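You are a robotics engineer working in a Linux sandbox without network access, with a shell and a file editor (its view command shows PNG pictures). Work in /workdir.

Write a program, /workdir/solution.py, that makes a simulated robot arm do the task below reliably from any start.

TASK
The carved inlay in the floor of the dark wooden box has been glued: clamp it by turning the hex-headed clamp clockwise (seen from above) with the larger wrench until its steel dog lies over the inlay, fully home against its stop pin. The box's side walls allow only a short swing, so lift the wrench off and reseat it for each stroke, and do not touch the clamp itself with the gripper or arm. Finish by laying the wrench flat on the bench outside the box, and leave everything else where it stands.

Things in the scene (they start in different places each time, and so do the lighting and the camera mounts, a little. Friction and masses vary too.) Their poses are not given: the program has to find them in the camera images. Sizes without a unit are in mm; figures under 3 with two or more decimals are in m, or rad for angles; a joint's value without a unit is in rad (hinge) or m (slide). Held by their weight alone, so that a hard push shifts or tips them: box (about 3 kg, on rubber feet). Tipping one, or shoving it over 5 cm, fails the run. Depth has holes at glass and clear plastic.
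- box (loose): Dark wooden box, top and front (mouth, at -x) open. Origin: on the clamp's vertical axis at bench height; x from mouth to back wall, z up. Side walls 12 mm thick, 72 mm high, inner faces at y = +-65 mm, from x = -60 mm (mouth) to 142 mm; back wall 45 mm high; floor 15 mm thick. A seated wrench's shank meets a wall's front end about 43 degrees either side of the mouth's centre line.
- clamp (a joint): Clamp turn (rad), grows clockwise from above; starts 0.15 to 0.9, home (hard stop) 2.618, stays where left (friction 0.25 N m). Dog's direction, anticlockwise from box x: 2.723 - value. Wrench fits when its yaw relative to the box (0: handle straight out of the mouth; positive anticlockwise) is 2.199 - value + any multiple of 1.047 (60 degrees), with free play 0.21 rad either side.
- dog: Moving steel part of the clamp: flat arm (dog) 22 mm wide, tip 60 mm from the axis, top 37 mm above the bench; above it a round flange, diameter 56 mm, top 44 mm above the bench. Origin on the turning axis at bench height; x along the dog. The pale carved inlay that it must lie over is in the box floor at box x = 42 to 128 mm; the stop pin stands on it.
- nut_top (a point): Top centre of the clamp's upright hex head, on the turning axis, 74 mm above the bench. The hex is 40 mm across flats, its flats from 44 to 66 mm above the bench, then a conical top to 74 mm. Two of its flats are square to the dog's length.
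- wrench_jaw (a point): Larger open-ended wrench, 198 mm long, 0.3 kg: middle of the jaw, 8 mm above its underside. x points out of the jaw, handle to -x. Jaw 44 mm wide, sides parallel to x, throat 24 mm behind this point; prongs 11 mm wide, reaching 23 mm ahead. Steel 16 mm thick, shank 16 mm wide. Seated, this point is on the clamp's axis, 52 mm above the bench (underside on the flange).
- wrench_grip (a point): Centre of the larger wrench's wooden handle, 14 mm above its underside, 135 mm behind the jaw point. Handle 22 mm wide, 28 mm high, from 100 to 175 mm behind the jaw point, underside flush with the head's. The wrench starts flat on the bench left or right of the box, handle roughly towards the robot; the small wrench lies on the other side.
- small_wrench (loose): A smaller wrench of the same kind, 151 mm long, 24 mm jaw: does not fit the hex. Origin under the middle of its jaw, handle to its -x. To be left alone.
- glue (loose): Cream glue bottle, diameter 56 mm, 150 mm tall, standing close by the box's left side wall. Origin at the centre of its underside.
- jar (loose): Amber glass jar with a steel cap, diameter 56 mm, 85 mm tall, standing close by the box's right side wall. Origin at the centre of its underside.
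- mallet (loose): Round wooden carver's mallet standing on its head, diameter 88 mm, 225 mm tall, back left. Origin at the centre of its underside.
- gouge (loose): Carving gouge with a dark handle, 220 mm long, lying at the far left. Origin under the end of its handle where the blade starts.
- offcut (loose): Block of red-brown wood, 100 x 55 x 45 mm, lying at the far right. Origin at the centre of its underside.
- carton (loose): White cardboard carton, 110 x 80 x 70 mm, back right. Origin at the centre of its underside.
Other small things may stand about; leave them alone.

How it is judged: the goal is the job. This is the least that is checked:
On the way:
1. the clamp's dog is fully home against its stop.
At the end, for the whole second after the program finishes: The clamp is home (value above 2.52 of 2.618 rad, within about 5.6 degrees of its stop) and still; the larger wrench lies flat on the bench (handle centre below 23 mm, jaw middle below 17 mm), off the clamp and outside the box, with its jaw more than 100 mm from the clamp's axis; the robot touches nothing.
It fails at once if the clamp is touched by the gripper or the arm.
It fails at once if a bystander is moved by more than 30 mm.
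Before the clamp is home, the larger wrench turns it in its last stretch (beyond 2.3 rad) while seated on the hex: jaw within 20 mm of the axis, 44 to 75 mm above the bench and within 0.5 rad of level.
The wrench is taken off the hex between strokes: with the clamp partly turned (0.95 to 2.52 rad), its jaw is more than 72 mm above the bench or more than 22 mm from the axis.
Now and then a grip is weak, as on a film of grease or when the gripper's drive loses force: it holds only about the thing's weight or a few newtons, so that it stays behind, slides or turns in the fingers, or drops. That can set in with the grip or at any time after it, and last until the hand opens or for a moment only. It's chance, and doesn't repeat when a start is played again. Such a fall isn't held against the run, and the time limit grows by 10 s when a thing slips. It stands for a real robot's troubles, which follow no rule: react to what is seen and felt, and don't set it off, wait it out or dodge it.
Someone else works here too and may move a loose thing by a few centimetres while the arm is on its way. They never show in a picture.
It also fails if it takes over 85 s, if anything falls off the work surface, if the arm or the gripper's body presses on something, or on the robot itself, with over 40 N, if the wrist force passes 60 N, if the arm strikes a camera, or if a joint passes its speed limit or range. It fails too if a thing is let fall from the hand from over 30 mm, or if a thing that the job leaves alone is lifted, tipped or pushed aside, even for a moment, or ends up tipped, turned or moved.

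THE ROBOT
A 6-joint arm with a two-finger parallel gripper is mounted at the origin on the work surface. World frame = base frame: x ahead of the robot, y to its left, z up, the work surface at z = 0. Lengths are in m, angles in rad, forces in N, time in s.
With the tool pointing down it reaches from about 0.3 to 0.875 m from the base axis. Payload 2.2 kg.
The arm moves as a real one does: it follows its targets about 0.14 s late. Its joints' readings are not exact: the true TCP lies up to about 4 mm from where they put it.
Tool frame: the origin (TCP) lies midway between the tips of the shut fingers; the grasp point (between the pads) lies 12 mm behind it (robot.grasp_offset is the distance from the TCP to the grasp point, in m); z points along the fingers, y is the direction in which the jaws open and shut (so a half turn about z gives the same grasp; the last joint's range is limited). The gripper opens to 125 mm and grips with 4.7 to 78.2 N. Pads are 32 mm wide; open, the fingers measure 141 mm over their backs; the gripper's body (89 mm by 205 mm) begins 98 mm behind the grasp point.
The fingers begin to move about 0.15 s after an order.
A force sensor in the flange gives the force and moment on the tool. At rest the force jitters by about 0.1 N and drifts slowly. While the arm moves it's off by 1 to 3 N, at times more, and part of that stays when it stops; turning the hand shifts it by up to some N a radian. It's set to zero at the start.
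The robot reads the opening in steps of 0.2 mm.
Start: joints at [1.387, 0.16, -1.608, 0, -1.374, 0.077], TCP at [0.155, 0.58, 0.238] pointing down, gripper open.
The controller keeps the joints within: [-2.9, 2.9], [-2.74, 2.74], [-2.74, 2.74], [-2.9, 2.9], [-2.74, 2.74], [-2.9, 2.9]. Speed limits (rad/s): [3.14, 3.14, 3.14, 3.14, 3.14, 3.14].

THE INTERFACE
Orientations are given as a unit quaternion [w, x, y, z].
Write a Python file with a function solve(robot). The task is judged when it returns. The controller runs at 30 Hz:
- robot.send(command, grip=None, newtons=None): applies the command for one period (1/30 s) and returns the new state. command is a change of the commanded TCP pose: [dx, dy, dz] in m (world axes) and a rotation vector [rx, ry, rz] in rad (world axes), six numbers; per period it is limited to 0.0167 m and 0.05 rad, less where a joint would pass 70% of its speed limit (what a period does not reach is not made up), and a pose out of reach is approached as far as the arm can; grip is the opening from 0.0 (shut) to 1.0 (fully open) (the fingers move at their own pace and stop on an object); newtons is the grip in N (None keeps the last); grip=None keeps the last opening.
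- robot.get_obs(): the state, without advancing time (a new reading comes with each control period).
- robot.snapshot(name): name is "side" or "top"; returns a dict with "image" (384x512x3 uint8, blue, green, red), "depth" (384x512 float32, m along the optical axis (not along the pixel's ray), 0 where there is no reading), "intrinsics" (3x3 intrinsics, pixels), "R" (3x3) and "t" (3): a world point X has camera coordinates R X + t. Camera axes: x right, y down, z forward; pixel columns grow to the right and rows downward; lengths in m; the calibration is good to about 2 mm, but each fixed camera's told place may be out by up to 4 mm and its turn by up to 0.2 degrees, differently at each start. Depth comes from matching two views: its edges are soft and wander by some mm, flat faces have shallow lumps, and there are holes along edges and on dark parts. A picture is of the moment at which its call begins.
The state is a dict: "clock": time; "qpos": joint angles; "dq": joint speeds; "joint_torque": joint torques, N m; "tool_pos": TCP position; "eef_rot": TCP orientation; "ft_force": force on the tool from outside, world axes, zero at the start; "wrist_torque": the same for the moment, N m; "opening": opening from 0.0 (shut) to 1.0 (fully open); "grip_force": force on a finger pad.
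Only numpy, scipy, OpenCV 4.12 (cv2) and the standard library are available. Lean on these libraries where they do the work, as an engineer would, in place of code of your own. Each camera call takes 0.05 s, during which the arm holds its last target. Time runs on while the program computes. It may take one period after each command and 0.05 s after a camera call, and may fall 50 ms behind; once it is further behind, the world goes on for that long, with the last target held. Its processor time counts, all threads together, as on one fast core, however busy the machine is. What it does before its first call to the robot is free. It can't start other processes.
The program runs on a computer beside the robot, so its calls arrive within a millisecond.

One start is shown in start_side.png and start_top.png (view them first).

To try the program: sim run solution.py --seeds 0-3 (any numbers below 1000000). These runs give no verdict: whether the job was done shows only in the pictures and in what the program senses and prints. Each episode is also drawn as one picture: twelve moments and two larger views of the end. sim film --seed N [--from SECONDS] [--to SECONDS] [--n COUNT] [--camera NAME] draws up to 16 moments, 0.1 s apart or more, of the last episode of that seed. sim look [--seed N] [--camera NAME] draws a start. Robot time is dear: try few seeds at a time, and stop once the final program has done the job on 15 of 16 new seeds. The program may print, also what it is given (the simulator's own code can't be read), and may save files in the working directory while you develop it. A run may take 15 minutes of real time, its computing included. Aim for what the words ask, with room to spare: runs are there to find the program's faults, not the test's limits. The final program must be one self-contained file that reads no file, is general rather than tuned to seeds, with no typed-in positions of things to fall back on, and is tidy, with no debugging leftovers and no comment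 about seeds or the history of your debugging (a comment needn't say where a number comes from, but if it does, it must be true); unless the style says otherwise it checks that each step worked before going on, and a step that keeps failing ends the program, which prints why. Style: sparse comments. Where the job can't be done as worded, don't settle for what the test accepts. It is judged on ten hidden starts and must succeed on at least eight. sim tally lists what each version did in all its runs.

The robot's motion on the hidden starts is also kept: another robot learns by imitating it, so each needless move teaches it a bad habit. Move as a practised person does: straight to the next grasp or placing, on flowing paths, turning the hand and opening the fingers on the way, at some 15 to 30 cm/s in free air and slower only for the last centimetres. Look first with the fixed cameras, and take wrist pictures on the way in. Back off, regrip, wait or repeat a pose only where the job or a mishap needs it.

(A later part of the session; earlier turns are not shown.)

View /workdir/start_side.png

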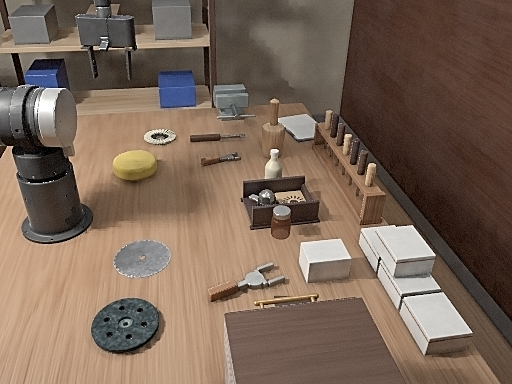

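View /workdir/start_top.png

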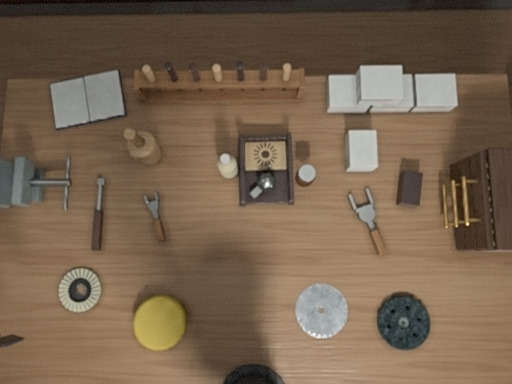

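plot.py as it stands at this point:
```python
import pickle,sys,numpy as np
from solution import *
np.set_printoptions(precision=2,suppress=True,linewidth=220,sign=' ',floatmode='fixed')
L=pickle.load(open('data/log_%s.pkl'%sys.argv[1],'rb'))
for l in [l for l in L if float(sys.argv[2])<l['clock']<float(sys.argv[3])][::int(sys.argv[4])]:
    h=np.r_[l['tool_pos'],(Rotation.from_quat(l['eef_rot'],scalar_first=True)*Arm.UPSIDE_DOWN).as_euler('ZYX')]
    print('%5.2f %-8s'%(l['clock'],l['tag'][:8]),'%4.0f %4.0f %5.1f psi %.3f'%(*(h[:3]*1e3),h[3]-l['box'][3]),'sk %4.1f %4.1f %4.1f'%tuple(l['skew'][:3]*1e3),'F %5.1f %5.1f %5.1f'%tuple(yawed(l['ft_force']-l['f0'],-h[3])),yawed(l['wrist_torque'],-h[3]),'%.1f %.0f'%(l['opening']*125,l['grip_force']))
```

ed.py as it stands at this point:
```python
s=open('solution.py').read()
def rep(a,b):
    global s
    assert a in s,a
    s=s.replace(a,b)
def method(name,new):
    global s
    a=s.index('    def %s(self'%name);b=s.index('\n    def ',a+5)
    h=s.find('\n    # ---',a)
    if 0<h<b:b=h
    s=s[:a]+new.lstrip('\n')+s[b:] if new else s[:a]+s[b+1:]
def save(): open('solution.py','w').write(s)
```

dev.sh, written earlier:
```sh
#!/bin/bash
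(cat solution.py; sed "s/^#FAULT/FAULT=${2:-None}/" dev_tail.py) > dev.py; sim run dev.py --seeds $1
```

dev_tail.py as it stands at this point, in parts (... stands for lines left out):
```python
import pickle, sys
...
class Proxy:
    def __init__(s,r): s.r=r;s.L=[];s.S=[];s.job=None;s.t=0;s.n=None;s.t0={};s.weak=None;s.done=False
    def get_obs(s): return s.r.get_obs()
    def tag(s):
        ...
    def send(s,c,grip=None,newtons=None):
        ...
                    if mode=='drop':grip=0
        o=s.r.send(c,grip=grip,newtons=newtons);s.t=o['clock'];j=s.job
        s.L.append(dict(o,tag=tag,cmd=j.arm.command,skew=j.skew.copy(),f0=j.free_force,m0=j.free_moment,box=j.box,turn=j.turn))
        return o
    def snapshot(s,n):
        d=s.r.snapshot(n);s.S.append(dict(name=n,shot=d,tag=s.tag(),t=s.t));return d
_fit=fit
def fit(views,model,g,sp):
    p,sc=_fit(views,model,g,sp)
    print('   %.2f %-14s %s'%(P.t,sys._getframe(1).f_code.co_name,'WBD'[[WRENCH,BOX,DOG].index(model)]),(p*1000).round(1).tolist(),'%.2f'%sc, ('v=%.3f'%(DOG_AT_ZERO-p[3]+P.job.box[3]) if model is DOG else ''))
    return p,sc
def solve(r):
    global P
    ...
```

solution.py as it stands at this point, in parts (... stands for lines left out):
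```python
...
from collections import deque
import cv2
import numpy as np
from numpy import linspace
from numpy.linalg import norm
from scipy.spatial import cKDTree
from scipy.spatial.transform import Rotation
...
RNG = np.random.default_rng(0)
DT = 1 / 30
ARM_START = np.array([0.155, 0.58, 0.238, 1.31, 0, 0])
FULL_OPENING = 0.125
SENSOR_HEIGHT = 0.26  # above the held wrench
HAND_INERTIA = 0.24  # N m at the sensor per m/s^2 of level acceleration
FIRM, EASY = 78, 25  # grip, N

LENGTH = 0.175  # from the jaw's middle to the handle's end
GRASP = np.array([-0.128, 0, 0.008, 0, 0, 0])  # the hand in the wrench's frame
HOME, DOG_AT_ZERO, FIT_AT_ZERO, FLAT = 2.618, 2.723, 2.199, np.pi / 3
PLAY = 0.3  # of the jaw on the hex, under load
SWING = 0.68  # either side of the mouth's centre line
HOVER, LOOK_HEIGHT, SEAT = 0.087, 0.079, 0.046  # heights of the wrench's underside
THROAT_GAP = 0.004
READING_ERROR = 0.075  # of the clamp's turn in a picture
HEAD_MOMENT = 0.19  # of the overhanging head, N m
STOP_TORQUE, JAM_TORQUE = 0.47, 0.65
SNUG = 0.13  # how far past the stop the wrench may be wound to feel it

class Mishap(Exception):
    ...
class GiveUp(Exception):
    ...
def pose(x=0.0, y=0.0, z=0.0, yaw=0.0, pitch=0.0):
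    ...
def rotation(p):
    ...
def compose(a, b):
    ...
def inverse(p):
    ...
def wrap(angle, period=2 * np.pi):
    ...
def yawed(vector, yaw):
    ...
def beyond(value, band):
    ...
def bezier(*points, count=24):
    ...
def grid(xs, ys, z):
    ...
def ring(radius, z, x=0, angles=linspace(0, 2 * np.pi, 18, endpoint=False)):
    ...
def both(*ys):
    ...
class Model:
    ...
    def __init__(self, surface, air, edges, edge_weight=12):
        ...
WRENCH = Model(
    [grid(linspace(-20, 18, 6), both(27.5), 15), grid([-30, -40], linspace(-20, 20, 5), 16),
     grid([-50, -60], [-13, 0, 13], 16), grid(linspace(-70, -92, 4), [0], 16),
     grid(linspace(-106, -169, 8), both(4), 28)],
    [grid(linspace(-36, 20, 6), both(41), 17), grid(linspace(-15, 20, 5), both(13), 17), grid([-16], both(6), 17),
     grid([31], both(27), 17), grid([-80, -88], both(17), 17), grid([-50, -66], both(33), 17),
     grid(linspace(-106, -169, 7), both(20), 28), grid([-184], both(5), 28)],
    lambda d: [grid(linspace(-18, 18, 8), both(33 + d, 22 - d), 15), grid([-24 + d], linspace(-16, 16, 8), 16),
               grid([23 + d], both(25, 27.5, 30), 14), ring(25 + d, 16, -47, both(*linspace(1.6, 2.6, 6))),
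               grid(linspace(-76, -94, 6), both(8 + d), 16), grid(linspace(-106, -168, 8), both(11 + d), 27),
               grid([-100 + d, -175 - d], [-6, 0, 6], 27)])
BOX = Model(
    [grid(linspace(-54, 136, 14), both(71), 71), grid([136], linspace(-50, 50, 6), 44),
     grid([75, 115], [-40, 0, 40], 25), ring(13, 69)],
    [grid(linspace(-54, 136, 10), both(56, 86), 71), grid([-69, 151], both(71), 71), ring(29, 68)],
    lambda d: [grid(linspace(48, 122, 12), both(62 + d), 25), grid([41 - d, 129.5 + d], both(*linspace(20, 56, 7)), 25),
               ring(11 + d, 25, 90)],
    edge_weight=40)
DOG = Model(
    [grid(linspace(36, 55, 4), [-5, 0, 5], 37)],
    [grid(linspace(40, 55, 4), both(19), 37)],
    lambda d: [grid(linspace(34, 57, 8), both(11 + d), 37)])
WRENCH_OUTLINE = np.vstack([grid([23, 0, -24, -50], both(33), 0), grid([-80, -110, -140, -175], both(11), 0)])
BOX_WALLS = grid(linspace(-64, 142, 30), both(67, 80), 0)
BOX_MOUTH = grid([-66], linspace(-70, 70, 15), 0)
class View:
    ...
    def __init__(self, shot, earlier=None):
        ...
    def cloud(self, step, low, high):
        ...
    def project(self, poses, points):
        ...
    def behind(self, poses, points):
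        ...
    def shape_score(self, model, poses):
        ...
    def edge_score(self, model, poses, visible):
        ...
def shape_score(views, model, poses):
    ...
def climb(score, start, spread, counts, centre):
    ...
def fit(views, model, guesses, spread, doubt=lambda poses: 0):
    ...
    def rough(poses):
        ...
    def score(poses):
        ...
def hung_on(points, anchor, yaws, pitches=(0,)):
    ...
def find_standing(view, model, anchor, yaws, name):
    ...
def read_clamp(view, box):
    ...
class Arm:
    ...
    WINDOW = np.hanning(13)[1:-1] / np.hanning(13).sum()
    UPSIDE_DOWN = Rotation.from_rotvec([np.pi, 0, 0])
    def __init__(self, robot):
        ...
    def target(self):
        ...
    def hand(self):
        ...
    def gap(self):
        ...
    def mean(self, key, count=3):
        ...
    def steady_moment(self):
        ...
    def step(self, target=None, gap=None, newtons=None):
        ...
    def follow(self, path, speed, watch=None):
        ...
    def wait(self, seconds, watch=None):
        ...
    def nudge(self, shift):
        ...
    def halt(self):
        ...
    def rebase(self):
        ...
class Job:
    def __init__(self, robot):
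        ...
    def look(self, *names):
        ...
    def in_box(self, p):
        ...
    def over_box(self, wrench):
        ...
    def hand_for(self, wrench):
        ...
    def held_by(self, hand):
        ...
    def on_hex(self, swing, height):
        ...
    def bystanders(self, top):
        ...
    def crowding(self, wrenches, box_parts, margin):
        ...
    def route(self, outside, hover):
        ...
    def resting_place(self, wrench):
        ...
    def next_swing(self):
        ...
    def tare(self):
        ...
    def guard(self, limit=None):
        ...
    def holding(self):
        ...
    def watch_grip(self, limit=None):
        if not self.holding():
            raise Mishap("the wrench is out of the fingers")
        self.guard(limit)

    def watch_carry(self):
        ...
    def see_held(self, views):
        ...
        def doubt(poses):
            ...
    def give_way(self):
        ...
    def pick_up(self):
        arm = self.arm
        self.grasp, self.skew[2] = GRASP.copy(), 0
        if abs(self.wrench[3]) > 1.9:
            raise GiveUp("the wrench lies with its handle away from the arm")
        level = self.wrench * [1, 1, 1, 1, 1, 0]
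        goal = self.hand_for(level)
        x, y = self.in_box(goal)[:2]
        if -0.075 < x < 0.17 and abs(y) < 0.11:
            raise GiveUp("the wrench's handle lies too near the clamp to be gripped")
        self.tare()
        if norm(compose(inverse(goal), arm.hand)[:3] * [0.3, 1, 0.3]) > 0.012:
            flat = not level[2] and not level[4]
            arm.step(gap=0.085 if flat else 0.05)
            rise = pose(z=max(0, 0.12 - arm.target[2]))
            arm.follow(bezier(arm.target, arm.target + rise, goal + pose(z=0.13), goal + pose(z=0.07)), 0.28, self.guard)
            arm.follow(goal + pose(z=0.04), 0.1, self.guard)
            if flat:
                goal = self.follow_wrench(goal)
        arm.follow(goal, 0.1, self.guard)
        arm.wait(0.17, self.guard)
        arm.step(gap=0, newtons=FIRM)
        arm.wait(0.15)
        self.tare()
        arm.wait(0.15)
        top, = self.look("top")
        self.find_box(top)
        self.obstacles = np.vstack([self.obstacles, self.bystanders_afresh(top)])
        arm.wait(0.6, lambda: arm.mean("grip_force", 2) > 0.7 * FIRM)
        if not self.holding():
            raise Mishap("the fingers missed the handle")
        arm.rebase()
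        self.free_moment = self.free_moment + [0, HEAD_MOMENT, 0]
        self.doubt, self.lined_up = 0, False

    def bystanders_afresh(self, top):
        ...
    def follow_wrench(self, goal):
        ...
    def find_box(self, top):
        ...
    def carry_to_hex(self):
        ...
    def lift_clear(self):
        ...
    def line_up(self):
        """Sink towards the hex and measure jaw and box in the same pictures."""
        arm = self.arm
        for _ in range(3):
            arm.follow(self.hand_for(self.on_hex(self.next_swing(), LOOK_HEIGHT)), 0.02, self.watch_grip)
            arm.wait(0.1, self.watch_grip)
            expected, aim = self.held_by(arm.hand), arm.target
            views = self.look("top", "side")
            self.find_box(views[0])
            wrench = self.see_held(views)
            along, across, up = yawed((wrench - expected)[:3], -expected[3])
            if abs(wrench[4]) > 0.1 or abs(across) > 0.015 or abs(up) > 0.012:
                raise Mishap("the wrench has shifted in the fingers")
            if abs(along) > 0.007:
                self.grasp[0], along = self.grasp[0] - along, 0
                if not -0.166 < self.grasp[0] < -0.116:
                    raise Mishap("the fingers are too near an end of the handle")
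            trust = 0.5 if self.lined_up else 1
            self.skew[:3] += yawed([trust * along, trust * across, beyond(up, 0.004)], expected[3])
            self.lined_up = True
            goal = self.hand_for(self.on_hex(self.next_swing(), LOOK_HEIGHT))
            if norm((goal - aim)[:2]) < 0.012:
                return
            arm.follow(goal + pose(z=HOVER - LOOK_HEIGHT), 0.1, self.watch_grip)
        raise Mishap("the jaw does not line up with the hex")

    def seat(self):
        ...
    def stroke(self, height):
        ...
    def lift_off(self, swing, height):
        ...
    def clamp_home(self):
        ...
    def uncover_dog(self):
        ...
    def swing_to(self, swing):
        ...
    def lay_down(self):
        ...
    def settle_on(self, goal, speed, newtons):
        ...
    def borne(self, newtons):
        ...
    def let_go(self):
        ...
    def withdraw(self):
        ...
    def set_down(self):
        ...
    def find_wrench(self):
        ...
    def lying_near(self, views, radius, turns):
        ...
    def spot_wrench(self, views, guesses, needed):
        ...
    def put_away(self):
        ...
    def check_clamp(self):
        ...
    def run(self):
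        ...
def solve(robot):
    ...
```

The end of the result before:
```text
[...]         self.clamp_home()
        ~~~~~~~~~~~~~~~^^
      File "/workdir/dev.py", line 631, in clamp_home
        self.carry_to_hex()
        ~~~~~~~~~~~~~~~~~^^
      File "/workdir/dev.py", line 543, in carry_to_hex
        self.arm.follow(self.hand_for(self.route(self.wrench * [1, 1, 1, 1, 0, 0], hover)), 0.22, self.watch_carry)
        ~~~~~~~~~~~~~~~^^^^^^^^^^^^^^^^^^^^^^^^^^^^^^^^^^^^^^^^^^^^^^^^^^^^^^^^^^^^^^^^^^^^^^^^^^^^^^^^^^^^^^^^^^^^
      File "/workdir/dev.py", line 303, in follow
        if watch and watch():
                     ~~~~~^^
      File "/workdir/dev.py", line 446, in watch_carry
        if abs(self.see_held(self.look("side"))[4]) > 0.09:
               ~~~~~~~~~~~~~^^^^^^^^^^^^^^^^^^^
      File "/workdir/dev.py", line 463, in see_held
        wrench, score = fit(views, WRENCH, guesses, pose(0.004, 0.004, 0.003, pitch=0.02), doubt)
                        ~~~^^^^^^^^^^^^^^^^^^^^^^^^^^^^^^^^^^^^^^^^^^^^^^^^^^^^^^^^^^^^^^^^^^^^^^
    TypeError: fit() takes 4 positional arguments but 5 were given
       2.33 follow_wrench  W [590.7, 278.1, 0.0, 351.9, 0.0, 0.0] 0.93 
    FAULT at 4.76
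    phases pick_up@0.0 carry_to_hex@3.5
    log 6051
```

```bash
cd /workdir; sed -i 's/def fit(views,model,g,sp):/def fit(views,model,g,sp,*a):/;s/_fit(views,model,g,sp)/_fit(views,model,g,sp,*a)/' dev_tail.py
F='grep -v -E "find_box|__init__|find_standing|drawn|^1 run|printed|read_clamp"'
./dev.sh 7 "('swing_to',0,.5,99,'weak')" 55 | tee /tmp/o | eval $F; grep -q Traceback /tmp/o || (./dev.sh 8 "('stroke',0,1.5,.8,'drop')" 55; ./dev.sh 9 "('line_up',0,-.0,99,'weak')" 55;./dev.sh 10 "('lay_down',0,.35,99,'weak')" 55; ./dev.sh 11 "('carry_to_hex',0,1.3,.8,'drop')" 55) | eval $F
```

```text
seed 7: ran (32.75 s, 0.15 s of it while the program computed)
  peaks (forces smoothed over 0.04 s; joint_speed as a share of its limit): {'wrist_N': 16.86, 'joint_speed': 0.53}
       4.06 follow_wrench  W [561.2, -318.4, 0.0, 248.2, 0.0, 0.0] 1.21 
       8.56 see_held       W [627.3, 45.4, 79.0, -397.0, 25.6, -0.6] 0.76 
    clamp at 0.45 rad
    FAULT at 11.31
       11.41 see_held       W [629.8, 46.9, 67.6, -235.6, 123.2, 2.4] 0.57 
    the wrench turned in the fingers: taking it up afresh
       11.76 see_held       W [631.2, 43.6, 65.7, 91.9, 127.2, 0.6] 0.49 
       13.79 spot_wrench    W [634.7, 46.6, 46.2, 120.4, -261.3, -36.1] 0.42 
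       16.34 see_held       W [639.2, 43.3, 84.3, 531.4, -17.2, -0.8] 0.63 
    clamp at 1.50 rad
       21.32 see_held       W [635.7, 44.1, 83.8, 530.6, -16.0, -0.1] 0.65 
    clamp at 2.62 rad
       26.01 see_held       W [631.7, 43.5, 82.9, 488.9, -1.2, -0.2] 0.61 
    clamp at 2.62 rad, against its stop
       31.26 spot_wrench    W [502.5, 81.9, -1.2, 632.8, -7.9, -11.5] 0.99 
    done: the clamp is home and the wrench lies on the bench
    phases pick_up@0.0 carry_to_hex@5.2 line_up@8.0 seat@8.6 stroke@9.4 lift_off@10.1 swing_to@10.8 set_down@11.4 let_go@13.5 pick_up@13.8 carry_to_hex@14.7 line_up@15.8 seat@16.3 stroke@17.4 lift_off@19.2 swing_to@19.9 line_up@20.8 seat@21.3 stroke@22.1 lift_off@23.9 swing_to@24.6 line_up@25.5 seat@26.0 stroke@26.8 lift_off@28.0 lay_down@28.8 withdraw@30.5
    log 6351
seed 8: ran (28.85 s, 0.3 s of it while the program computed)
  peaks (forces smoothed over 0.04 s; joint_speed as a share of its limit): {'wrist_N': 4.86, 'joint_speed': 0.52}; upsets: ['wrench was moved 16 mm at 1.8 s']
       2.02 follow_wrench  W [571.2, 307.2, 0.0, -320.9, 0.0, 0.0] 0.86 
       6.28 see_held       W [611.8, 48.1, 71.6, 483.2, 41.7, -0.4] 0.84 
    FAULT at 8.63
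    the wrench is out of the fingers: taking it up afresh
       10.00 spot_wrench    W [628.0, 85.9, 51.3, -90.7, -413.3, 48.4] 0.70 
       12.27 spot_wrench    W [616.9, 54.1, 45.8, -455.9, -276.5, 65.5] 1.18 
       17.49 see_held       W [617.8, 46.2, 82.4, 786.4, -0.8, 0.1] 0.52 
    clamp at 2.55 rad
       22.21 see_held       W [617.5, 47.4, 83.1, 812.2, -3.0, 0.3] 0.57 
    clamp at 2.62 rad, against its stop
       27.39 spot_wrench    W [479.7, 48.5, -1.1, 890.3, -12.8, -14.3] 1.12 
    done: the clamp is home and the wrench lies on the bench
    phases pick_up@0.0 carry_to_hex@3.2 line_up@5.8 seat@6.3 stroke@7.1 lift_off@8.6 set_down@8.9 let_go@9.7 find_wrench@10.0 pick_up@12.3 carry_to_hex@15.2 line_up@17.0 seat@17.5 stroke@18.3 lift_off@20.1 swing_to@20.8 line_up@21.7 seat@22.2 stroke@23.0 lift_off@24.0 lay_down@24.7 withdraw@26.6
    log 6205
seed 9: ran (28.32 s, 0.16 s of it while the program computed)
  peaks (forces smoothed over 0.04 s; joint_speed as a share of its limit): {'wrist_N': 15.71, 'joint_speed': 0.52}; upsets: ['wrench was moved 22 mm at 3.5 s']
       3.78 follow_wrench  W [549.7, -316.2, 0.0, -374.1, 0.0, 0.0] 1.27 
    FAULT at 6.85
       7.35 see_held       W [648.3, -29.9, 50.3, 585.7, 242.9, 1.4] 0.63 
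    the wrench has shifted in the fingers: taking it up afresh
       7.75 see_held       W [649.3, -30.6, 51.8, 587.4, 206.4, 0.4] 0.82 
       9.88 spot_wrench    W [652.4, -31.4, 47.0, 594.0, -278.4, 30.5] 0.44 
       12.17 see_held       W [665.3, -16.6, 78.9, 586.9, -18.7, 2.4] 0.85 
    clamp at 1.50 rad
       16.65 see_held       W [659.4, -27.8, 76.8, 796.1, -20.8, 2.1] 0.64 
    clamp at 2.54 rad
       21.67 see_held       W [656.8, -29.4, 80.0, 797.6, -23.8, 1.7] 0.65 
    clamp at 2.62 rad, against its stop
       26.82 spot_wrench    W [520.4, -27.2, -0.8, 895.3, 2.4, 37.9] 1.18 
    done: the clamp is home and the wrench lies on the bench
    phases pick_up@0.0 carry_to_hex@5.0 line_up@6.8 set_down@7.3 let_go@9.6 pick_up@9.9 carry_to_hex@10.8 line_up@11.6 seat@12.2 stroke@13.0 lift_off@14.5 swing_to@15.2 line_up@16.1 seat@16.6 stroke@17.7 lift_off@19.5 swing_to@20.2 line_up@21.1 seat@21.7 stroke@22.5 lift_off@23.4 lay_down@24.1 withdraw@26.1
    log 6607
seed 10: ran (23.18 s, 0.05 s of it while the program computed)
  peaks (forces smoothed over 0.04 s; joint_speed as a share of its limit): {'wrist_N': 18.76, 'joint_speed': 0.51}
       1.98 follow_wrench  W [544.4, 309.9, 0.0, -70.4, 0.0, 0.0] 0.88 
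       6.12 see_held       W [655.4, -36.6, 79.4, 423.4, -12.5, 1.3] 0.63 
    clamp at 1.49 rad
       10.77 see_held       W [656.8, -36.8, 82.3, 492.9, -9.6, 0.5] 0.34 
    clamp at 2.54 rad
       15.52 see_held       W [657.1, -38.7, 82.1, 486.9, -16.9, 0.1] 0.70 
    clamp at 2.62 rad, against its stop
    FAULT at 18.40
       18.50 see_held       W [621.2, -33.3, 65.2, 320.0, 133.1, -2.9] 0.68 
    the wrench turned in the fingers: taking it up afresh
       18.85 see_held       W [534.6, -36.2, 10.6, 350.8, 635.5, -2.5] 0.66 
       21.02 spot_wrench    W [535.7, -39.2, -0.7, 345.1, -10.4, 10.5] 0.97 
    done: the clamp is home and the wrench lies on the bench
    phases pick_up@0.0 carry_to_hex@3.1 line_up@5.6 seat@6.1 stroke@6.9 lift_off@8.7 swing_to@9.3 line_up@10.2 seat@10.8 stroke@11.6 lift_off@13.4 swing_to@14.1 line_up@15.0 seat@15.5 stroke@16.3 lift_off@17.3 lay_down@18.0 set_down@18.5 let_go@20.8 withdraw@21.0
    log 6615
seed 11: ran (33.02 s, 0.07 s of it while the program computed)
  peaks (forces smoothed over 0.04 s; joint_speed as a share of its limit): {'wrist_N': 5.62, 'joint_speed': 0.53}
       2.27 follow_wrench  W [590.7, 278.0, 0.0, 350.9, 0.0, 0.0] 0.92 
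    FAULT at 4.70
       4.80 see_held       W [475.5, 103.1, 49.3, -98.3, 209.2, 3.8] 0.97 
    the wrench turned in the fingers: taking it up afresh
       6.32 spot_wrench    W [453.4, 84.8, -0.2, -69.5, -16.4, 24.8] 1.07 
       7.18 follow_wrench  W [451.5, 84.8, 0.0, -43.9, 0.0, 0.0] 0.87 
    the wrench is out of the fingers: taking it up afresh
       9.75 spot_wrench    W [453.1, 84.0, -0.9, -73.4, -3.1, -17.6] 1.12 
       10.45 follow_wrench  W [450.8, 85.1, 0.0, -60.5, 0.0, 0.0] 0.99 
       13.18 see_held       W [598.6, 4.4, 80.7, -395.4, -0.4, -1.7] 0.60 
    clamp at 0.45 rad
       17.00 see_held       W [602.9, 3.6, 84.4, 430.0, 3.4, 0.8] 0.55 
    clamp at 1.49 rad
       21.72 see_held       W [600.4, 2.7, 83.2, 430.4, 9.8, 1.0] 0.73 
    clamp at 2.54 rad
       26.43 see_held       W [600.4, 1.5, 84.0, 433.6, -0.2, 0.9] 0.61 
    clamp at 2.62 rad, against its stop
       31.55 spot_wrench    W [476.3, 53.3, 0.8, 505.5, -9.1, 34.1] 1.19 
    done: the clamp is home and the wrench lies on the bench
    phases pick_up@0.0 carry_to_hex@3.4 set_down@4.8 let_go@5.5 pick_up@6.3 carry_to_hex@8.3 set_down@8.7 let_go@9.4 pick_up@9.8 carry_to_hex@11.6 line_up@12.7 seat@13.2 stroke@14.0 lift_off@14.9 swing_to@15.6 line_up@16.5 seat@17.0 stroke@17.8 lift_off@19.6 swing_to@20.3 line_up@21.2 seat@21.7 stroke@22.5 lift_off@24.3 swing_to@25.0 line_up@25.9 seat@26.4 stroke@27.2 lift_off@28.2 lay_down@28.9 withdraw@30.8
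    log 6051
```

```bash
cd /workdir; python3 plot.py 6051 7.4 9.2 2; echo; python3 plot.py 6205 3.0 7.5 4; sim film --seed 11 --from 7.6 --to 9.6 --n 8; sim tally | tail -8
```

```text
 7.43 pick_up   327   94  57.7 psi 0.162 sk  0.0  0.0  0.0 F  -0.5  -0.8  -0.3 [-0.02 -0.05 -0.01] 85.1 0
 7.50 pick_up   327   94  51.2 psi 0.162 sk  0.0  0.0  0.0 F  -0.5   0.2  -0.5 [-0.05 -0.01  0.01] 85.1 0
 7.57 pick_up   326   93  44.6 psi 0.163 sk  0.0  0.0  0.0 F  -0.4  -0.5  -0.4 [-0.03 -0.02  0.01] 85.1 0
 7.63 pick_up   326   93  38.2 psi 0.163 sk  0.0  0.0  0.0 F  -0.8  -0.0   1.0 [-0.03 -0.05  0.02] 85.1 0
 7.70 pick_up   326   93  31.9 psi 0.163 sk  0.0  0.0  0.0 F  -0.1   0.0   0.7 [-0.03 -0.03  0.01] 85.1 0
 7.77 pick_up   326   93  25.7 psi 0.163 sk  0.0  0.0  0.0 F   0.3  -1.4   0.3 [-0.04 -0.02  0.02] 85.1 0
 7.83 pick_up   325   93  19.7 psi 0.163 sk  0.0  0.0  0.0 F   0.9   0.5  -0.0 [-0.03 -0.04  0.02] 85.1 0
 7.90 pick_up   325   93  14.4 psi 0.163 sk  0.0  0.0  0.0 F  -0.7  -0.5  -0.2 [-0.04 -0.02  0.01] 85.1 0
 7.97 pick_up   325   93  10.6 psi 0.163 sk  0.0  0.0  0.0 F  -0.1   0.5  -0.8 [-0.04 -0.01  0.01] 85.1 0
 8.03 pick_up   325   93   8.6 psi 0.163 sk  0.0  0.0  0.0 F  -0.4  -0.4  -0.2 [-0.05 -0.02  0.01] 79.1 0
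 8.10 pick_up   325   93   8.1 psi 0.163 sk  0.0  0.0  0.0 F   0.8   0.1   0.6 [-0.04 -0.04  0.02] 63.7 0
 8.22 pick_up   326   94   8.1 psi 0.166 sk  0.0  0.0  0.0 F   1.0  -0.4   0.6 [-0.02 -0.03 -0.01] 32.4 0
 8.28 pick_up   326   94   8.1 psi 0.166 sk  0.0  0.0  0.0 F   1.3  -1.4  -0.0 [-0.05 -0.04 -0.03] 21.6 78
 8.35 carry_to  326   94   8.1 psi 0.166 sk  0.0  0.0  0.0 F   0.6  -0.3   0.6 [ 0.02  0.01  0.02] 21.6 78
 8.42 carry_to  326   94   8.1 psi 0.166 sk  0.0  0.0  0.0 F   0.5  -0.3   1.2 [ 0.00 -0.03  0.04] 21.6 78
 8.48 carry_to  326   94   8.0 psi 0.166 sk  0.0  0.0  0.0 F   1.2   0.4  -1.1 [-0.04 -0.09  0.02] 21.8 33
 8.55 carry_to  324   93   9.4 psi 0.166 sk  0.0  0.0  0.0 F   0.2  -0.1  -1.9 [ 0.03 -0.08  0.05] 22.1 7
 8.62 carry_to  322   92  14.1 psi 0.165 sk  0.0  0.0  0.0 F  -0.7  -0.2  -1.7 [ 0.05  0.02  0.03] 22.1 6
 8.68 carry_to  322   92  23.5 psi 0.164 sk  0.0  0.0  0.0 F   0.2   0.4  -1.3 [-0.06  0.06  0.03] 21.8 6
 8.75 set_down  324   92  36.2 psi 0.158 sk  0.0  0.0  0.0 F  -1.0   0.4  -0.2 [-0.01 -0.01  0.03] 6.9 0
 8.82 set_down  327   91  49.9 psi 0.148 sk  0.0  0.0  0.0 F  -0.1  -0.7   0.9 [-0.00 -0.01  0.02] 1.6 0
 8.88 set_down  331   89  63.4 psi 0.135 sk  0.0  0.0  0.0 F   0.7  -0.9   1.2 [-0.04 -0.03  0.02] 0.5 0
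 8.95 set_down  334   88  75.3 psi 0.121 sk  0.0  0.0  0.0 F  -0.4  -0.7   1.8 [-0.04 -0.04  0.01] 0.5 0
 9.02 set_down  336   86  84.0 psi 0.110 sk  0.0  0.0  0.0 F  -0.0  -1.7   1.7 [-0.03 -0.06  0.01] 0.5 0
 9.08 set_down  337   85  88.7 psi 0.103 sk  0.0  0.0  0.0 F   0.2   0.2   1.7 [-0.05 -0.06  0.01] 0.5 0
 9.15 set_down  337   85  90.2 psi 0.100 sk  0.0  0.0  0.0 F   0.6  -0.5   1.0 [-0.04 -0.06  0.00] 0.5 0

 3.03 pick_up   450  348   9.1 psi -0.461 sk  0.0  0.0  0.0 F   0.1  -0.3   0.4 [-0.02 -0.00 -0.05] 55.2 0
 3.22 pick_up   450  348   9.1 psi -0.460 sk  0.0  0.0  0.0 F  -0.2  -0.2   3.5 [-0.00  0.38 -0.08] 21.6 78
 3.35 carry_to  450  348   9.2 psi -0.459 sk  0.0  0.0  0.0 F   0.1   0.1   2.1 [-0.17  0.00 -0.02] 21.6 64
 3.48 carry_to  448  346  11.2 psi -0.460 sk  0.0  0.0  0.0 F  -0.6  -0.3  -4.2 [-0.02  0.01 -0.04] 21.8 54
 3.62 carry_to  445  343  29.7 psi -0.452 sk  0.0  0.0  0.0 F  -1.0   0.7  -3.0 [ 0.01  0.17 -0.05] 21.6 78
 3.75 carry_to  445  339  58.8 psi -0.434 sk  0.0  0.0  0.0 F   1.1   0.8  -0.9 [ 0.18  0.01 -0.04] 21.6 78
 3.88 carry_to  437  324  81.3 psi -0.405 sk  0.0  0.0  0.0 F   1.0  -0.2  -1.0 [ 0.01  0.11 -0.04] 21.6 78
 4.02 carry_to  427  304  94.1 psi -0.367 sk  0.0  0.0  0.0 F  -0.6   1.5   0.1 [ 0.04  0.07 -0.06] 21.6 78
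 4.15 carry_to  413  278  96.3 psi -0.323 sk  0.0  0.0  0.0 F  -0.8  -1.2  -1.4 [-0.04  0.13 -0.05] 21.6 78
 4.28 carry_to  399  253  96.5 psi -0.280 sk  0.0  0.0  0.0 F   0.2   0.1  -2.3 [-0.04  0.14 -0.07] 21.6 78
 4.42 carry_to  385  227  96.7 psi -0.236 sk  0.0  0.0  0.0 F  -0.8  -0.7  -0.7 [-0.04  0.15 -0.05] 21.6 78
 4.55 carry_to  373  200  96.8 psi -0.192 sk  0.0  0.0  0.0 F  -1.6  -0.1  -0.6 [-0.04  0.14 -0.05] 21.6 78
 4.68 carry_to  362  174  96.9 psi -0.147 sk  0.0  0.0  0.0 F  -0.5   0.1  -0.5 [-0.03  0.16 -0.07] 21.6 78
 4.82 carry_to  352  146  96.9 psi -0.100 sk  0.0  0.0  0.0 F  -0.1   0.2  -1.2 [-0.04  0.16 -0.10] 21.6 78
 4.95 carry_to  345  118  96.9 psi -0.050 sk  0.0  0.0  0.0 F  -1.4   0.5  -0.7 [-0.02  0.21 -0.08] 21.6 78
 5.08 carry_to  343   89  96.9 psi 0.004 sk  0.0  0.0  0.0 F  -2.4  -1.1  -0.7 [-0.02  0.25 -0.05] 21.6 78
 5.22 carry_to  347   61  96.9 psi 0.062 sk  0.0  0.0  0.0 F   0.1  -1.5   0.4 [-0.01  0.15 -0.06] 21.6 78
 5.35 carry_to  356   35  95.8 psi 0.121 sk  0.0  0.0  0.0 F  -3.2  -1.5  -1.3 [-0.09  0.35 -0.07] 21.6 78
 5.48 carry_to  377   16  96.2 psi 0.175 sk  0.0  0.0  0.0 F  -2.0  -2.7  -0.2 [-0.09  0.21 -0.04] 21.6 78
 5.62 carry_to  402    3  96.2 psi 0.224 sk  0.0  0.0  0.0 F  -1.3  -2.3  -0.2 [-0.09  0.20 -0.03] 21.6 78
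 5.75 carry_to  430   -4  96.1 psi 0.265 sk  0.0  0.0  0.0 F  -1.5  -1.5  -0.7 [-0.07  0.18 -0.04] 21.6 78
 5.88 line_up   458   -8  95.9 psi 0.300 sk  0.0  0.0  0.0 F  -1.0  -0.4  -0.4 [-0.04  0.14 -0.05] 21.6 78
 6.02 line_up   485   -9  95.5 psi 0.327 sk  0.0  0.0  0.0 F   1.6  -2.1   0.3 [-0.13 -0.02 -0.07] 21.6 78
 6.15 line_up   499  -10  93.6 psi 0.341 sk  0.0  0.0  0.0 F   0.7  -1.9  -0.4 [-0.11 -0.03 -0.04] 21.6 78
 6.28 line_up   501  -10  90.5 psi 0.345 sk  0.0  0.0  0.0 F  -1.0  -0.0  -0.2 [-0.03  0.15 -0.05] 21.6 78
 6.52 seat      502  -10  87.9 psi 0.342 sk -2.5 -1.5 -6.7 F  -0.3  -0.1   0.3 [-0.01  0.15 -0.06] 21.6 78
 6.65 seat      504  -10  86.9 psi 0.343 sk -2.5 -1.5 -6.7 F  -1.2   0.5  -0.0 [-0.02  0.15 -0.05] 21.6 78
 6.78 seat      506  -10  84.5 psi 0.344 sk -2.5 -1.5 -6.7 F  -0.2   0.2   0.9 [-0.04  0.11 -0.06] 21.6 78
 6.92 seat      507  -10  78.9 psi 0.344 sk -2.5 -1.5 -6.7 F  -0.1   0.4   0.5 [-0.06  0.09 -0.05] 21.6 78
 7.05 seat      507  -10  71.2 psi 0.344 sk -2.5 -1.5 -6.7 F   0.2   1.3  -0.4 [-0.02  0.16 -0.07] 21.6 78
 7.18 stroke    506  -10  63.4 psi 0.344 sk -2.5 -1.5 -6.7 F  -0.2   0.3   0.3 [-0.03  0.10 -0.04] 21.6 78
 7.32 stroke    506   -9  61.1 psi 0.328 sk -2.5 -1.5 -6.7 F  -0.2  -0.9   3.3 [-0.03 -0.21  0.00] 21.6 78
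 7.45 stroke    503   -1  60.6 psi 0.264 sk -2.4 -1.6 -6.7 F  -1.0   1.4   4.4 [ 0.26 -0.41  0.16] 21.6 78
picture: /workdir/pics/part_0_11.png
version 16, dev.py: 1 runs, on seeds 10; peak wrist force 5 N, highest fall 0 mm, largest shift of a thing to be left alone 0 mm
version 17, dev.py: 1 runs, on seeds 11; peak wrist force 5 N, highest fall 0 mm, largest shift of a thing to be left alone 0 mm
version 18, dev.py: 1 runs, on seeds 7; peak wrist force 17 N, highest fall 3 mm, largest shift of a thing to be left alone 0 mm
version 19, dev.py: 1 runs, on seeds 8; peak wrist force 5 N, highest fall 0 mm, largest shift of a thing to be left alone 0 mm
version 20, dev.py: 1 runs, on seeds 9; peak wrist force 16 N, highest fall 0 mm, largest shift of a thing to be left alone 0 mm
version 21, dev.py: 1 runs, on seeds 10; peak wrist force 19 N, highest fall 0 mm, largest shift of a thing to be left alone 0 mm
version 22, dev.py: 1 runs, on seeds 11; peak wrist force 6 N, highest fall 15 mm, largest shift of a thing to be left alone 0 mm
The program as it stands hasn't run.
```

```bash
cd /workdir; python3 - <<'E'
from ed import *
rep("""            raise Mishap("the wrench is out of the fingers")
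""","""            raise Mishap("the wrench is out of the fingers")
        if self.arm.mean("grip_force", 4) < 0.2 * FIRM:
            raise Mishap("the grip has gone slack")
""")
rep("0.087, 0.079, 0.046","0.09, 0.079, 0.046")
rep("LOOK_HEIGHT)), 0.02, self.watch_grip)","LOOK_HEIGHT)), 0.03, self.watch_grip)")
rep("trust = 0.5 if self.lined_up else 1","trust = 0.35 if self.lined_up else 1  # the last stroke has centred the jaw by touch")
rep("""        arm.wait(0.6, lambda: arm.mean("grip_force", 2) > 0.7 * FIRM)""","""        arm.wait(0.6, lambda: arm.mean("grip_force", 2) > 0.7 * FIRM)""")
save()
E
sed -n '300,800p' solution.py; awk 'length>120' solution.py
```

```text
        times = np.r_[0, np.cumsum(np.maximum(norm(legs[:, :3], axis=1) / speed, norm(legs[:, 3:], axis=1) / 1.3))]
        for t in linspace(0, times[-1], int(times[-1] / DT) + 2)[1:]:
            self.step(np.array([np.interp(t, times, axis) for axis in path.T]))
            if watch and watch():
                return

    def wait(self, seconds, watch=None):
        for _ in range(round(seconds / DT)):
            self.step()
            if watch and watch():
                return

    def nudge(self, shift):
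        """Move at once, past the smoothing."""
        self.targets[:, :3] += shift

    def halt(self):
        self.targets[:] = self.hand

    def rebase(self):
        """At rest: take up any part of the commands that the arm did not carry out."""
        error = self.hand - self.command
        self.command, self.targets = self.command + error, self.targets + error


# ---------------------------------------------------------------- the job

class Job:
    def __init__(self, robot):
        self.robot, self.arm = robot, Arm(robot)
        self.cameras = {}
        top, side = self.look("top", "side")
        self.box = find_standing(top, BOX, [0, 0, 0.073], linspace(-0.7, 0.7, 11), "box")
        self.wrench = find_standing(top, WRENCH, [-0.135, 0, 0.028], linspace(-1, 1, 17), "larger wrench")
        self.turn = read_clamp(top, self.box)
        if self.turn is None:
            raise GiveUp("the clamp's dog is not to be seen")
        side.eye = side.eye - (fit([side], BOX, self.box, pose(0.005, 0.005))[0] - self.box)[:3]
        self.obstacles = self.bystanders(top)
        self.grasp = GRASP.copy()
        self.skew = np.zeros(6)  # where the cameras put the hand, less where the joints put it
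        self.free_force = np.zeros(3)
        self.free_moment = np.zeros(3)
        self.doubt = self.idle_strokes = 0
        self.lined_up = self.home = False

    def look(self, *names):
        for name in names:
            self.cameras[name] = View(self.robot.snapshot(name), self.cameras.get(name))
        return [self.cameras[name] for name in names]

    def in_box(self, p):
        return compose(inverse(self.box), p)

    def over_box(self, wrench):
        x, y = self.in_box(wrench)[:2]
        return -0.09 < x < 0.16 and abs(y) < 0.1

    def hand_for(self, wrench):
        return compose(wrench, self.grasp) - self.skew

    def held_by(self, hand):
        return compose(hand + self.skew, inverse(self.grasp))

    def on_hex(self, swing, height):
        return compose(self.box + pose(z=height, yaw=swing), pose(-THROAT_GAP))

    # ------------------------------------------------------------ planning

    def bystanders(self, top):
        points = top.cloud(2, 0.012, 0.16)
        b = rotation(self.box).inv().apply(points - self.box[:3])
        w = rotation(self.wrench).inv().apply(points - self.wrench[:3])
        box = (abs(b[:, 0] - 0.04) < 0.12) & (abs(b[:, 1]) < 0.088)
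        wrench = (abs(w[:, 0] + 0.076) < 0.115) & (abs(w[:, 1]) < 0.05)
        return points[~box & ~wrench, :2]

    def crowding(self, wrenches, box_parts, margin):
        """How far each wrench pose intrudes on the margin around things, or on the arm's inner reach."""
        tree = cKDTree(np.vstack([self.obstacles, (rotation(self.box).apply(box_parts) + self.box[:3])[:, :2]]))
        outlines = WRENCH_OUTLINE @ rotation(wrenches).as_matrix().transpose(0, 2, 1) + wrenches[:, None, :3]
        room = tree.query(outlines[..., :2], distance_upper_bound=margin)[0].min(1)
        reach = norm(compose(wrenches, self.grasp)[:, :2], axis=1)
        return np.maximum(margin - room, 0) + np.maximum(0.34 - reach, 0)

    def route(self, outside, hover):
        """The shortest clear curve from a place on the bench in through the box's mouth."""
        back = compose(self.box * [0, 0, 0, 1, 0, 0], pose(-1)) * [1, 1, 0, 0, 0, 0]
        third = (hover - outside) / 3
        curves = np.array([bezier(outside, outside + third * [0, 1, 0, 1, 1, 1] + a * back,
                                  hover - third * [0, 0, 0, 1, 1, 1] + b * back, hover)
                           for a in (-0.03, 0, 0.05, 0.1, 0.15) for b in (0.04, 0.1, 0.16, 0.22, 0.28)])
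        travelled = norm(curves[..., :2] - outside[:2], axis=2)
        curves[..., 2] = np.minimum(HOVER, outside[2] + 0.03 + 2.5 * travelled)
        length = norm(np.diff(curves[..., :2], axis=1), axis=2).sum(1)
        crowding = self.crowding(curves.reshape(-1, 6), BOX_WALLS, 0.03).reshape(len(curves), -1)
        return curves[(length + 10 * crowding.max(1) + 30 * crowding.mean(1)).argmin()]

    def resting_place(self, wrench):
        places = compose(self.box, np.array([pose(x, y, yaw=yaw) for x in linspace(-0.125, -0.2, 6)
                                             for y in linspace(-0.2, 0.2, 21) for yaw in linspace(-0.75, 0.75, 7)]))
        travel = norm((self.hand_for(places) - self.hand_for(wrench))[:, :4] * [1, 1, 0, 0.1], axis=1)
        travel += norm(places[:, :2] - wrench[:2], axis=1)
        return places[(travel + 30 * self.crowding(places, np.vstack([BOX_WALLS, BOX_MOUTH]), 0.03)).argmin()]

    def next_swing(self):
        """The yaw, furthest anticlockwise within the walls, at which the jaw drops over the hex."""
        fits = SWING + 0.1 - (SWING + 0.1 - FIT_AT_ZERO + self.turn) % FLAT
        return min(fits, SWING - 0.01)

    # ------------------------------------------------------------ watches

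    def tare(self):
        self.free_force = self.arm.mean("ft_force", 6)
        self.free_moment = self.arm.steady_moment()

    def guard(self, limit=None):
        """Stop on a bump. Without a limit the hand is in free air, and the sensor's drift is followed."""
        force = self.arm.mean("ft_force", 2) - self.free_force
        if norm(force) > (limit or 12):
            self.arm.halt()
            raise Mishap("the hand met something")
        if not limit:
            self.free_force = self.free_force + force * DT

    def holding(self):
        return 0.015 < self.arm.gap < 0.032

    def watch_grip(self, limit=None):
        if not self.holding():
            raise Mishap("the wrench is out of the fingers")
        if self.arm.mean("grip_force", 4) < 0.2 * FIRM:
            raise Mishap("the grip has gone slack")
        self.guard(limit)

    def watch_carry(self):
        """Look at the wrench whenever the wrist stops feeling its overhang or the grip sags."""
        self.watch_grip()
        height = self.held_by(self.arm.hand)[2]
        if height < (LOOK_HEIGHT if self.over_box(self.held_by(self.arm.hand)) else 0.045):
            return
        change = self.arm.steady_moment() - self.free_moment
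        if norm(change[:2]) < 0.11 and self.arm.mean("grip_force", 4) > 0.9 * FIRM:
            self.doubt = 0
            self.free_moment = self.free_moment + change * DT
            return
        self.doubt += 1
        if self.doubt % 9 == 3:
            if abs(self.see_held(self.look("side"))[4]) > 0.09:
                raise Mishap("the wrench turned in the fingers")
            self.free_moment = self.free_moment + change

    def see_held(self, views):
        """The wrench's pose, allowing for its having slid in the fingers or turned about the pads."""
        hand = self.arm.hand + self.skew
        expected = compose(hand, inverse(self.grasp))
        moves = np.array([pose(slide, 0, 0.01, pitch=pitch)
                          for pitch in linspace(-0.3, 0.9, 25) for slide in linspace(-0.024, 0.024, 7)])
        guesses = compose(compose(hand, moves), compose(pose(z=-0.01), inverse(self.grasp)))

        def doubt(poses):
            along, across, up = yawed(poses[:, :3] - expected[:3], -hand[3]).T
            slip = (along / 0.005) ** 2 + (up / 0.002) ** 2 + ((poses[:, 4] - expected[4]) / 0.02) ** 2
            return 0.05 * ((across / 0.0025) ** 2 + np.log1p(np.minimum(slip, 8)))

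        wrench, score = fit(views, WRENCH, guesses, pose(0.004, 0.004, 0.003, pitch=0.02), doubt)
        if score < 0.1:
            raise Mishap("the wrench is not where the hand should hold it")
        self.wrench = wrench
        return wrench

    def give_way(self):
        """Let the hex centre the jaw. Gives the upward force on the jaw and the torque about the clamp's axis."""
        arm, yaw, lever = self.arm, self.arm.hand[3], -self.grasp[0]
        moment = yawed(arm.mean("wrist_torque", 2), -yaw) - self.free_moment
        up = (arm.mean("ft_force") - self.free_force)[2]
        along, across = -(moment[1] + lever * up) / SENSOR_HEIGHT, moment[0] / SENSOR_HEIGHT
        shift = yawed([0.5 * beyond(along, 1.5), beyond(across, 0.4), 0], yaw) * 0.0025 * DT
        arm.nudge(shift)
        self.skew[:3] -= shift
        return up, moment[2] - lever * across

    # ------------------------------------------------------------ steps

    def pick_up(self):
        arm = self.arm
        self.grasp, self.skew[2] = GRASP.copy(), 0
        if abs(self.wrench[3]) > 1.9:
            raise GiveUp("the wrench lies with its handle away from the arm")
        level = self.wrench * [1, 1, 1, 1, 1, 0]
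        goal = self.hand_for(level)
        x, y = self.in_box(goal)[:2]
        if -0.075 < x < 0.17 and abs(y) < 0.11:
            raise GiveUp("the wrench's handle lies too near the clamp to be gripped")
        self.tare()
        if norm(compose(inverse(goal), arm.hand)[:3] * [0.3, 1, 0.3]) > 0.012:
            flat = not level[2] and not level[4]
            arm.step(gap=0.085 if flat else 0.05)
            rise = pose(z=max(0, 0.12 - arm.target[2]))
            arm.follow(bezier(arm.target, arm.target + rise, goal + pose(z=0.13), goal + pose(z=0.07)), 0.28, self.guard)
            arm.follow(goal + pose(z=0.04), 0.1, self.guard)
            if flat:
                goal = self.follow_wrench(goal)
        arm.follow(goal, 0.1, self.guard)
        arm.wait(0.17, self.guard)
        arm.step(gap=0, newtons=FIRM)
        arm.wait(0.15)
        self.tare()
        arm.wait(0.15)
        top, = self.look("top")
        self.find_box(top)
        self.obstacles = np.vstack([self.obstacles, self.bystanders_afresh(top)])
        arm.wait(0.6, lambda: arm.mean("grip_force", 2) > 0.7 * FIRM)
        if not self.holding():
            raise Mishap("the fingers missed the handle")
        arm.rebase()
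        self.free_moment = self.free_moment + [0, HEAD_MOMENT, 0]
        self.doubt, self.lined_up = 0, False

    def bystanders_afresh(self, top):
        points = self.bystanders(top)
        return points[norm(points - self.arm.hand[:2], axis=1) > 0.14]

    def follow_wrench(self, goal):
        """A last look before the fingers go down, as the wrench may have been moved."""
        seen, score = fit(self.look("side"), WRENCH, self.wrench, pose(0.022, 0.022, yaw=0.12))
        if score < 0.55:
            raise Mishap("the wrench is no longer where it was seen")
        if norm((self.hand_for(seen) - goal)[:4] * [1, 0.7, 0, 0.07]) > 0.007:
            self.wrench, goal = seen, self.hand_for(seen)
            self.arm.follow(goal + pose(z=0.035), 0.15, self.guard)
        return goal

    def find_box(self, top):
        box, score = fit([top], BOX, self.box, pose(0.015, 0.015, yaw=0.06))
        if score > 0.5:
            moved = norm((box - self.box)[:4] * [1, 1, 0, 0.08]) > 0.004
            self.box = box if moved else (box + self.box) / 2

    def carry_to_hex(self):
        hover = self.on_hex(self.next_swing(), HOVER)
        if self.over_box(self.wrench):
            self.lift_clear()
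            self.arm.follow(self.hand_for(hover), 0.18, self.watch_grip)
        else:
            self.arm.follow(self.hand_for(self.route(self.wrench * [1, 1, 1, 1, 0, 0], hover)), 0.22, self.watch_carry)

    def lift_clear(self):
        """Raise a wrench that was taken up inside the box, drawing a low head out from under the flange first."""
        level = self.wrench * [1, 1, 1, 1, 0, 0]
        if level[2] < 0.035:
            level = compose(level, pose(-0.015, z=0.005))
        self.arm.follow(self.hand_for(np.array([level, np.r_[level[:2], HOVER, level[3:]]])), 0.1, self.watch_grip)

    def line_up(self):
        """Sink towards the hex and measure jaw and box in the same pictures."""
        arm = self.arm
        for _ in range(3):
            arm.follow(self.hand_for(self.on_hex(self.next_swing(), LOOK_HEIGHT)), 0.03, self.watch_grip)
            arm.wait(0.1, self.watch_grip)
            expected, aim = self.held_by(arm.hand), arm.target
            views = self.look("top", "side")
            self.find_box(views[0])
            wrench = self.see_held(views)
            along, across, up = yawed((wrench - expected)[:3], -expected[3])
            if abs(wrench[4]) > 0.1 or abs(across) > 0.015 or abs(up) > 0.012:
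                raise Mishap("the wrench has shifted in the fingers")
            if abs(along) > 0.007:
                self.grasp[0], along = self.grasp[0] - along, 0
                if not -0.166 < self.grasp[0] < -0.116:
                    raise Mishap("the fingers are too near an end of the handle")
            trust = 0.35 if self.lined_up else 1  # the last stroke has centred the jaw by touch
            self.skew[:3] += yawed([trust * along, trust * across, beyond(up, 0.004)], expected[3])
            self.lined_up = True
            goal = self.hand_for(self.on_hex(self.next_swing(), LOOK_HEIGHT))
            if norm((goal - aim)[:2]) < 0.012:
                return
            arm.follow(goal + pose(z=HOVER - LOOK_HEIGHT), 0.1, self.watch_grip)
        raise Mishap("the jaw does not line up with the hex")

    def seat(self):
        """Lower the jaw over the hex. Gives the height reached."""
        arm, swing = self.arm, self.next_swing()
        height, speed = LOOK_HEIGHT, 0.0
        self.tare()
        for _ in range(round(2.2 / DT)):
            arm.step(self.hand_for(self.on_hex(swing, height)))
            self.watch_grip(20)
            up, _ = self.give_way()
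            speed = min(speed + 0.008, 0.055 * np.clip((3.5 - up) / 2, -0.2, 1))
            drop = min(speed * DT, height - SEAT)
            height -= drop
            arm.nudge([0, 0, -drop])
            if height < SEAT + 0.0002 or (height < SEAT + 0.004 and up > 3):
                break
        return height

    def stroke(self, height):
        """Turn until the wall is near or the stop is felt, and see where the dog has got to."""
        arm, swing = self.arm, self.next_swing()
        at_stop = swing + wrap(FIT_AT_ZERO - self.turn - swing, FLAT) - PLAY - (HOME - self.turn)
        last = at_stop - SNUG > -SWING
        end = at_stop - SNUG if last else -SWING
        torques, lag, stopped = deque([0.0] * 3, maxlen=3), 0, False
        while lag < 10 and not stopped:
            rate = np.interp(swing - at_stop, [-0.03, 0.15], [0.25, 0.9]) if last else 0.9
            swing = max(swing - rate * DT, end)
            lag += swing == end
            arm.step(self.hand_for(self.on_hex(swing, height)))
            self.watch_grip(25)
            up, torque = self.give_way()
            rise = max(up - 3, 0) * 0.001 * DT
            height += rise
            arm.nudge([0, 0, rise])
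            swung = self.in_box(self.held_by(arm.hand))[3]
            torques.append(torque)
            stopped = np.mean(torques) > (STOP_TORQUE if last and swung < at_stop + 0.06 else JAM_TORQUE)
            self.turn = max(self.turn, min(HOME, HOME + at_stop - swung))
        if stopped:
            arm.halt()
        seen = read_clamp(self.look("top")[0], self.box)
        if seen is not None and abs(seen - self.turn) > READING_ERROR:
            self.turn = min(seen, HOME)
        self.home = last and np.mean(torques) > 0.8 * STOP_TORQUE and self.turn > HOME - 0.06
        return swung

    def lift_off(self, swing, height):
        eased = swing + (0.22 if self.home else 0.15)
        self.arm.follow(self.hand_for(self.on_hex(eased, height)), 0.1, lambda: self.watch_grip(25))
        self.wrench = self.on_hex(eased, HOVER)
        self.arm.follow(self.hand_for(self.wrench), 0.12, lambda: self.watch_grip(25))

    def clamp_home(self):
        self.carry_to_hex()
        while True:
            self.line_up()
            before, height = self.turn, self.seat()
            if height < SEAT + 0.009:
                self.lift_off(self.stroke(height), height)
                print(f"clamp at {self.turn:.2f} rad" + (", against its stop" if self.home else ""))
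            else:
                print("the jaw did not drop over the hex")
                self.uncover_dog()
            if self.home:
                return
            self.idle_strokes += self.turn < before + 0.1
            if self.idle_strokes > 4:
                raise GiveUp("the wrench does not turn the clamp home")
            self.swing_to(self.next_swing())

    def uncover_dog(self):
        """Swing the lifted wrench across until the dog can be read."""
        self.arm.follow(self.hand_for(self.on_hex(self.next_swing(), HOVER)), 0.1, lambda: self.watch_grip(25))
        for swing in (0, -SWING, SWING):
            self.swing_to(swing)
            self.arm.wait(0.4)
            seen = read_clamp(self.look("top")[0], self.box)
            if seen is not None:
                self.turn = min(seen, HOME)
                return

    def swing_to(self, swing):
        now = self.in_box(self.held_by(self.arm.target))[3]
        arc = np.array([self.on_hex(s, HOVER) for s in linspace(now, swing, 16)])
        self.arm.follow(self.hand_for(arc), 0.2, self.watch_carry)

    def lay_down(self):
        arm = self.arm
        if self.wrench[2] < LOOK_HEIGHT:
            self.lift_clear()
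        start = self.held_by(arm.target)
        place = self.resting_place(start)
        arm.follow(self.hand_for(self.route(place, start)[::-1]), 0.2, self.watch_carry)
        arm.follow(self.hand_for(place + pose(z=0.007)), 0.12, self.watch_carry)
        self.settle_on(self.hand_for(place), 0.03, 8)
        self.wrench = place
        self.let_go()

    def settle_on(self, goal, speed, newtons):
        """Sink to the goal, or until something bears the hand."""
        if not self.borne(newtons):
            self.arm.follow(goal, speed, lambda: self.borne(newtons))
            self.arm.wait(0.25, lambda: self.borne(newtons))
        if self.borne(newtons):
            self.arm.halt()

    def borne(self, newtons):
        return (self.arm.mean("ft_force", 2) - self.free_force)[2] > newtons

    def let_go(self):
        self.arm.step(gap=0.05)
        self.arm.wait(0.8, lambda: self.arm.gap > 0.04)

    def withdraw(self):
        self.arm.follow(self.arm.target + pose(z=max(0, 0.1 - self.arm.target[2])), 0.2)
        self.arm.wait(0.3)

    def set_down(self):
        """After a mishap: lower the handle until the wrench rests, letting it turn between the pads."""
        arm = self.arm
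        arm.wait(0.3)
        if arm.gap < 0.032:
            self.wrench = self.held_by(arm.hand)
        if not self.holding():
            self.withdraw()
            return
        try:
            self.see_held(self.look("top", "side"))
        except Mishap:
            pass
        arm.step(newtons=EASY)
        head = self.wrench * [1, 1, 0, 1, 0, 0]
        if self.over_box(head):
            # The gripper's body would come down on what stands beside the box.
            head[3] = self.box[3] + np.clip(head[3] - self.box[3], -0.35, 0.6)
        goal = self.hand_for(head) - pose(z=0.003)
        near = min(arm.target[2], 0.036 if self.over_box(head) else 0.018)
        arm.follow(np.r_[goal[:2], arm.target[2], goal[3:]], 0.12)
        arm.follow(np.r_[goal[:2], near, goal[3:]], 0.09, lambda: self.borne(12))
        self.settle_on(goal, 0.02, 9)
        rise = np.clip(self.wrench[2], 0, SEAT) if self.over_box(head) else 0
        end = compose((arm.hand + self.skew) * [1, 1, 0, 1, 0, 0], pose(-LENGTH - self.grasp[0]))
        self.wrench = compose(end + pose(pitch=-np.arcsin(rise / LENGTH)), pose(LENGTH))

    def find_wrench(self):
        """Search near where it was last; if the arm hides it, draw the arm aside and search everywhere."""
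        views = self.look("top", "side")
        if self.arm.hand[2] < 0.05:  # just set down: it is between the fingers even if the hand hides it
            self.spot_wrench(views, self.wrench[None], 0.75)
        elif not self.spot_wrench(views, self.lying_near(views, 0.07, linspace(-0.45, 0.45, 7)), 0.8):
            self.withdraw()
            aside = pose(0.25, np.copysign(0.35, self.arm.hand[1]), 0.2, self.arm.hand[3])
            self.arm.follow(bezier(self.arm.target, self.arm.target + pose(z=0.1), aside), 0.28)
            self.arm.wait(0.4)
            views = self.look("top")
            if not self.spot_wrench(views, self.lying_near(views, 0.3, linspace(-np.pi, np.pi, 42)), 0.7):
                raise GiveUp("the wrench is not to be found")

    def lying_near(self, views, radius, turns):
        """Poses with the head on something seen near its last place and the handle's end on the bench."""
        points = np.vstack([view.cloud(2, 0.009, 0.1) for view in views])
        points = points[norm(points[:, :2] - compose(self.wrench, pose(-0.045))[:2], axis=1) < radius]
        points = points[cKDTree(self.obstacles).query(points[:, :2])[0] > 0.008]
        points = points[np.unique(np.round(points / 0.006), axis=0, return_index=True)[1]]
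        guesses = hung_on(points, [-0.045, 0, 0.016], self.wrench[3] + turns, linspace(0, -0.45, 7))
        return guesses[abs(guesses[:, 2] + LENGTH * np.sin(guesses[:, 4])) < 0.008]

    def spot_wrench(self, views, guesses, needed):
        if not len(guesses):
            return False
        wrench, score = fit(views, WRENCH, guesses, [0.004, 0.004, 0.003, 0.04, 0.03, 0.04])
        if score < needed:
            return False
        wrench[3] = wrap(wrench[3])
        flat = abs(wrench[2]) < 0.008 and abs(wrench[4]) < 0.07
        self.wrench = wrench * [1, 1, 0, 1, 0, 0] if flat else wrench
        return True

    def put_away(self):
        """Whether the wrench lies flat, well outside the box."""
        outline = rotation(self.in_box(self.wrench)).apply(WRENCH_OUTLINE) + self.in_box(self.wrench)[:3]
        outside = (outline[:, 0] < -0.072) | (abs(outline[:, 1]) > 0.09)
        flat = not self.wrench[2] and not self.wrench[4]
        return flat and outside.all() and norm(self.wrench[:2] - self.box[:2]) > 0.11

    def check_clamp(self):
        top = self.cameras["top"]
        self.find_box(top)
        seen = read_clamp(top, self.box)
        if seen is not None and (not self.home or seen < HOME - READING_ERROR):
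            self.turn, self.home = min(seen, HOME), False

    def run(self):
        for _ in range(6):
            try:
                self.pick_up()
                if not self.home:
                    self.clamp_home()
                self.lay_down()
                self.withdraw()
            except Mishap as mishap:
                print(f"{mishap}: taking it up afresh")
                self.set_down()
                self.let_go()
            self.find_wrench()
            self.check_clamp()
            if self.home and self.put_away():
                if self.arm.target[2] < 0.09:
                    self.withdraw()
                return
        raise GiveUp("too many mishaps")


def solve(robot):
    try:
        Job(robot).run()
        print("done: the clamp is home and the wrench lies on the bench")
    except GiveUp as reason:
        print(f"stopped: {reason}")
            arm.follow(bezier(arm.target, arm.target + rise, goal + pose(z=0.13), goal + pose(z=0.07)), 0.28, self.guard)
```

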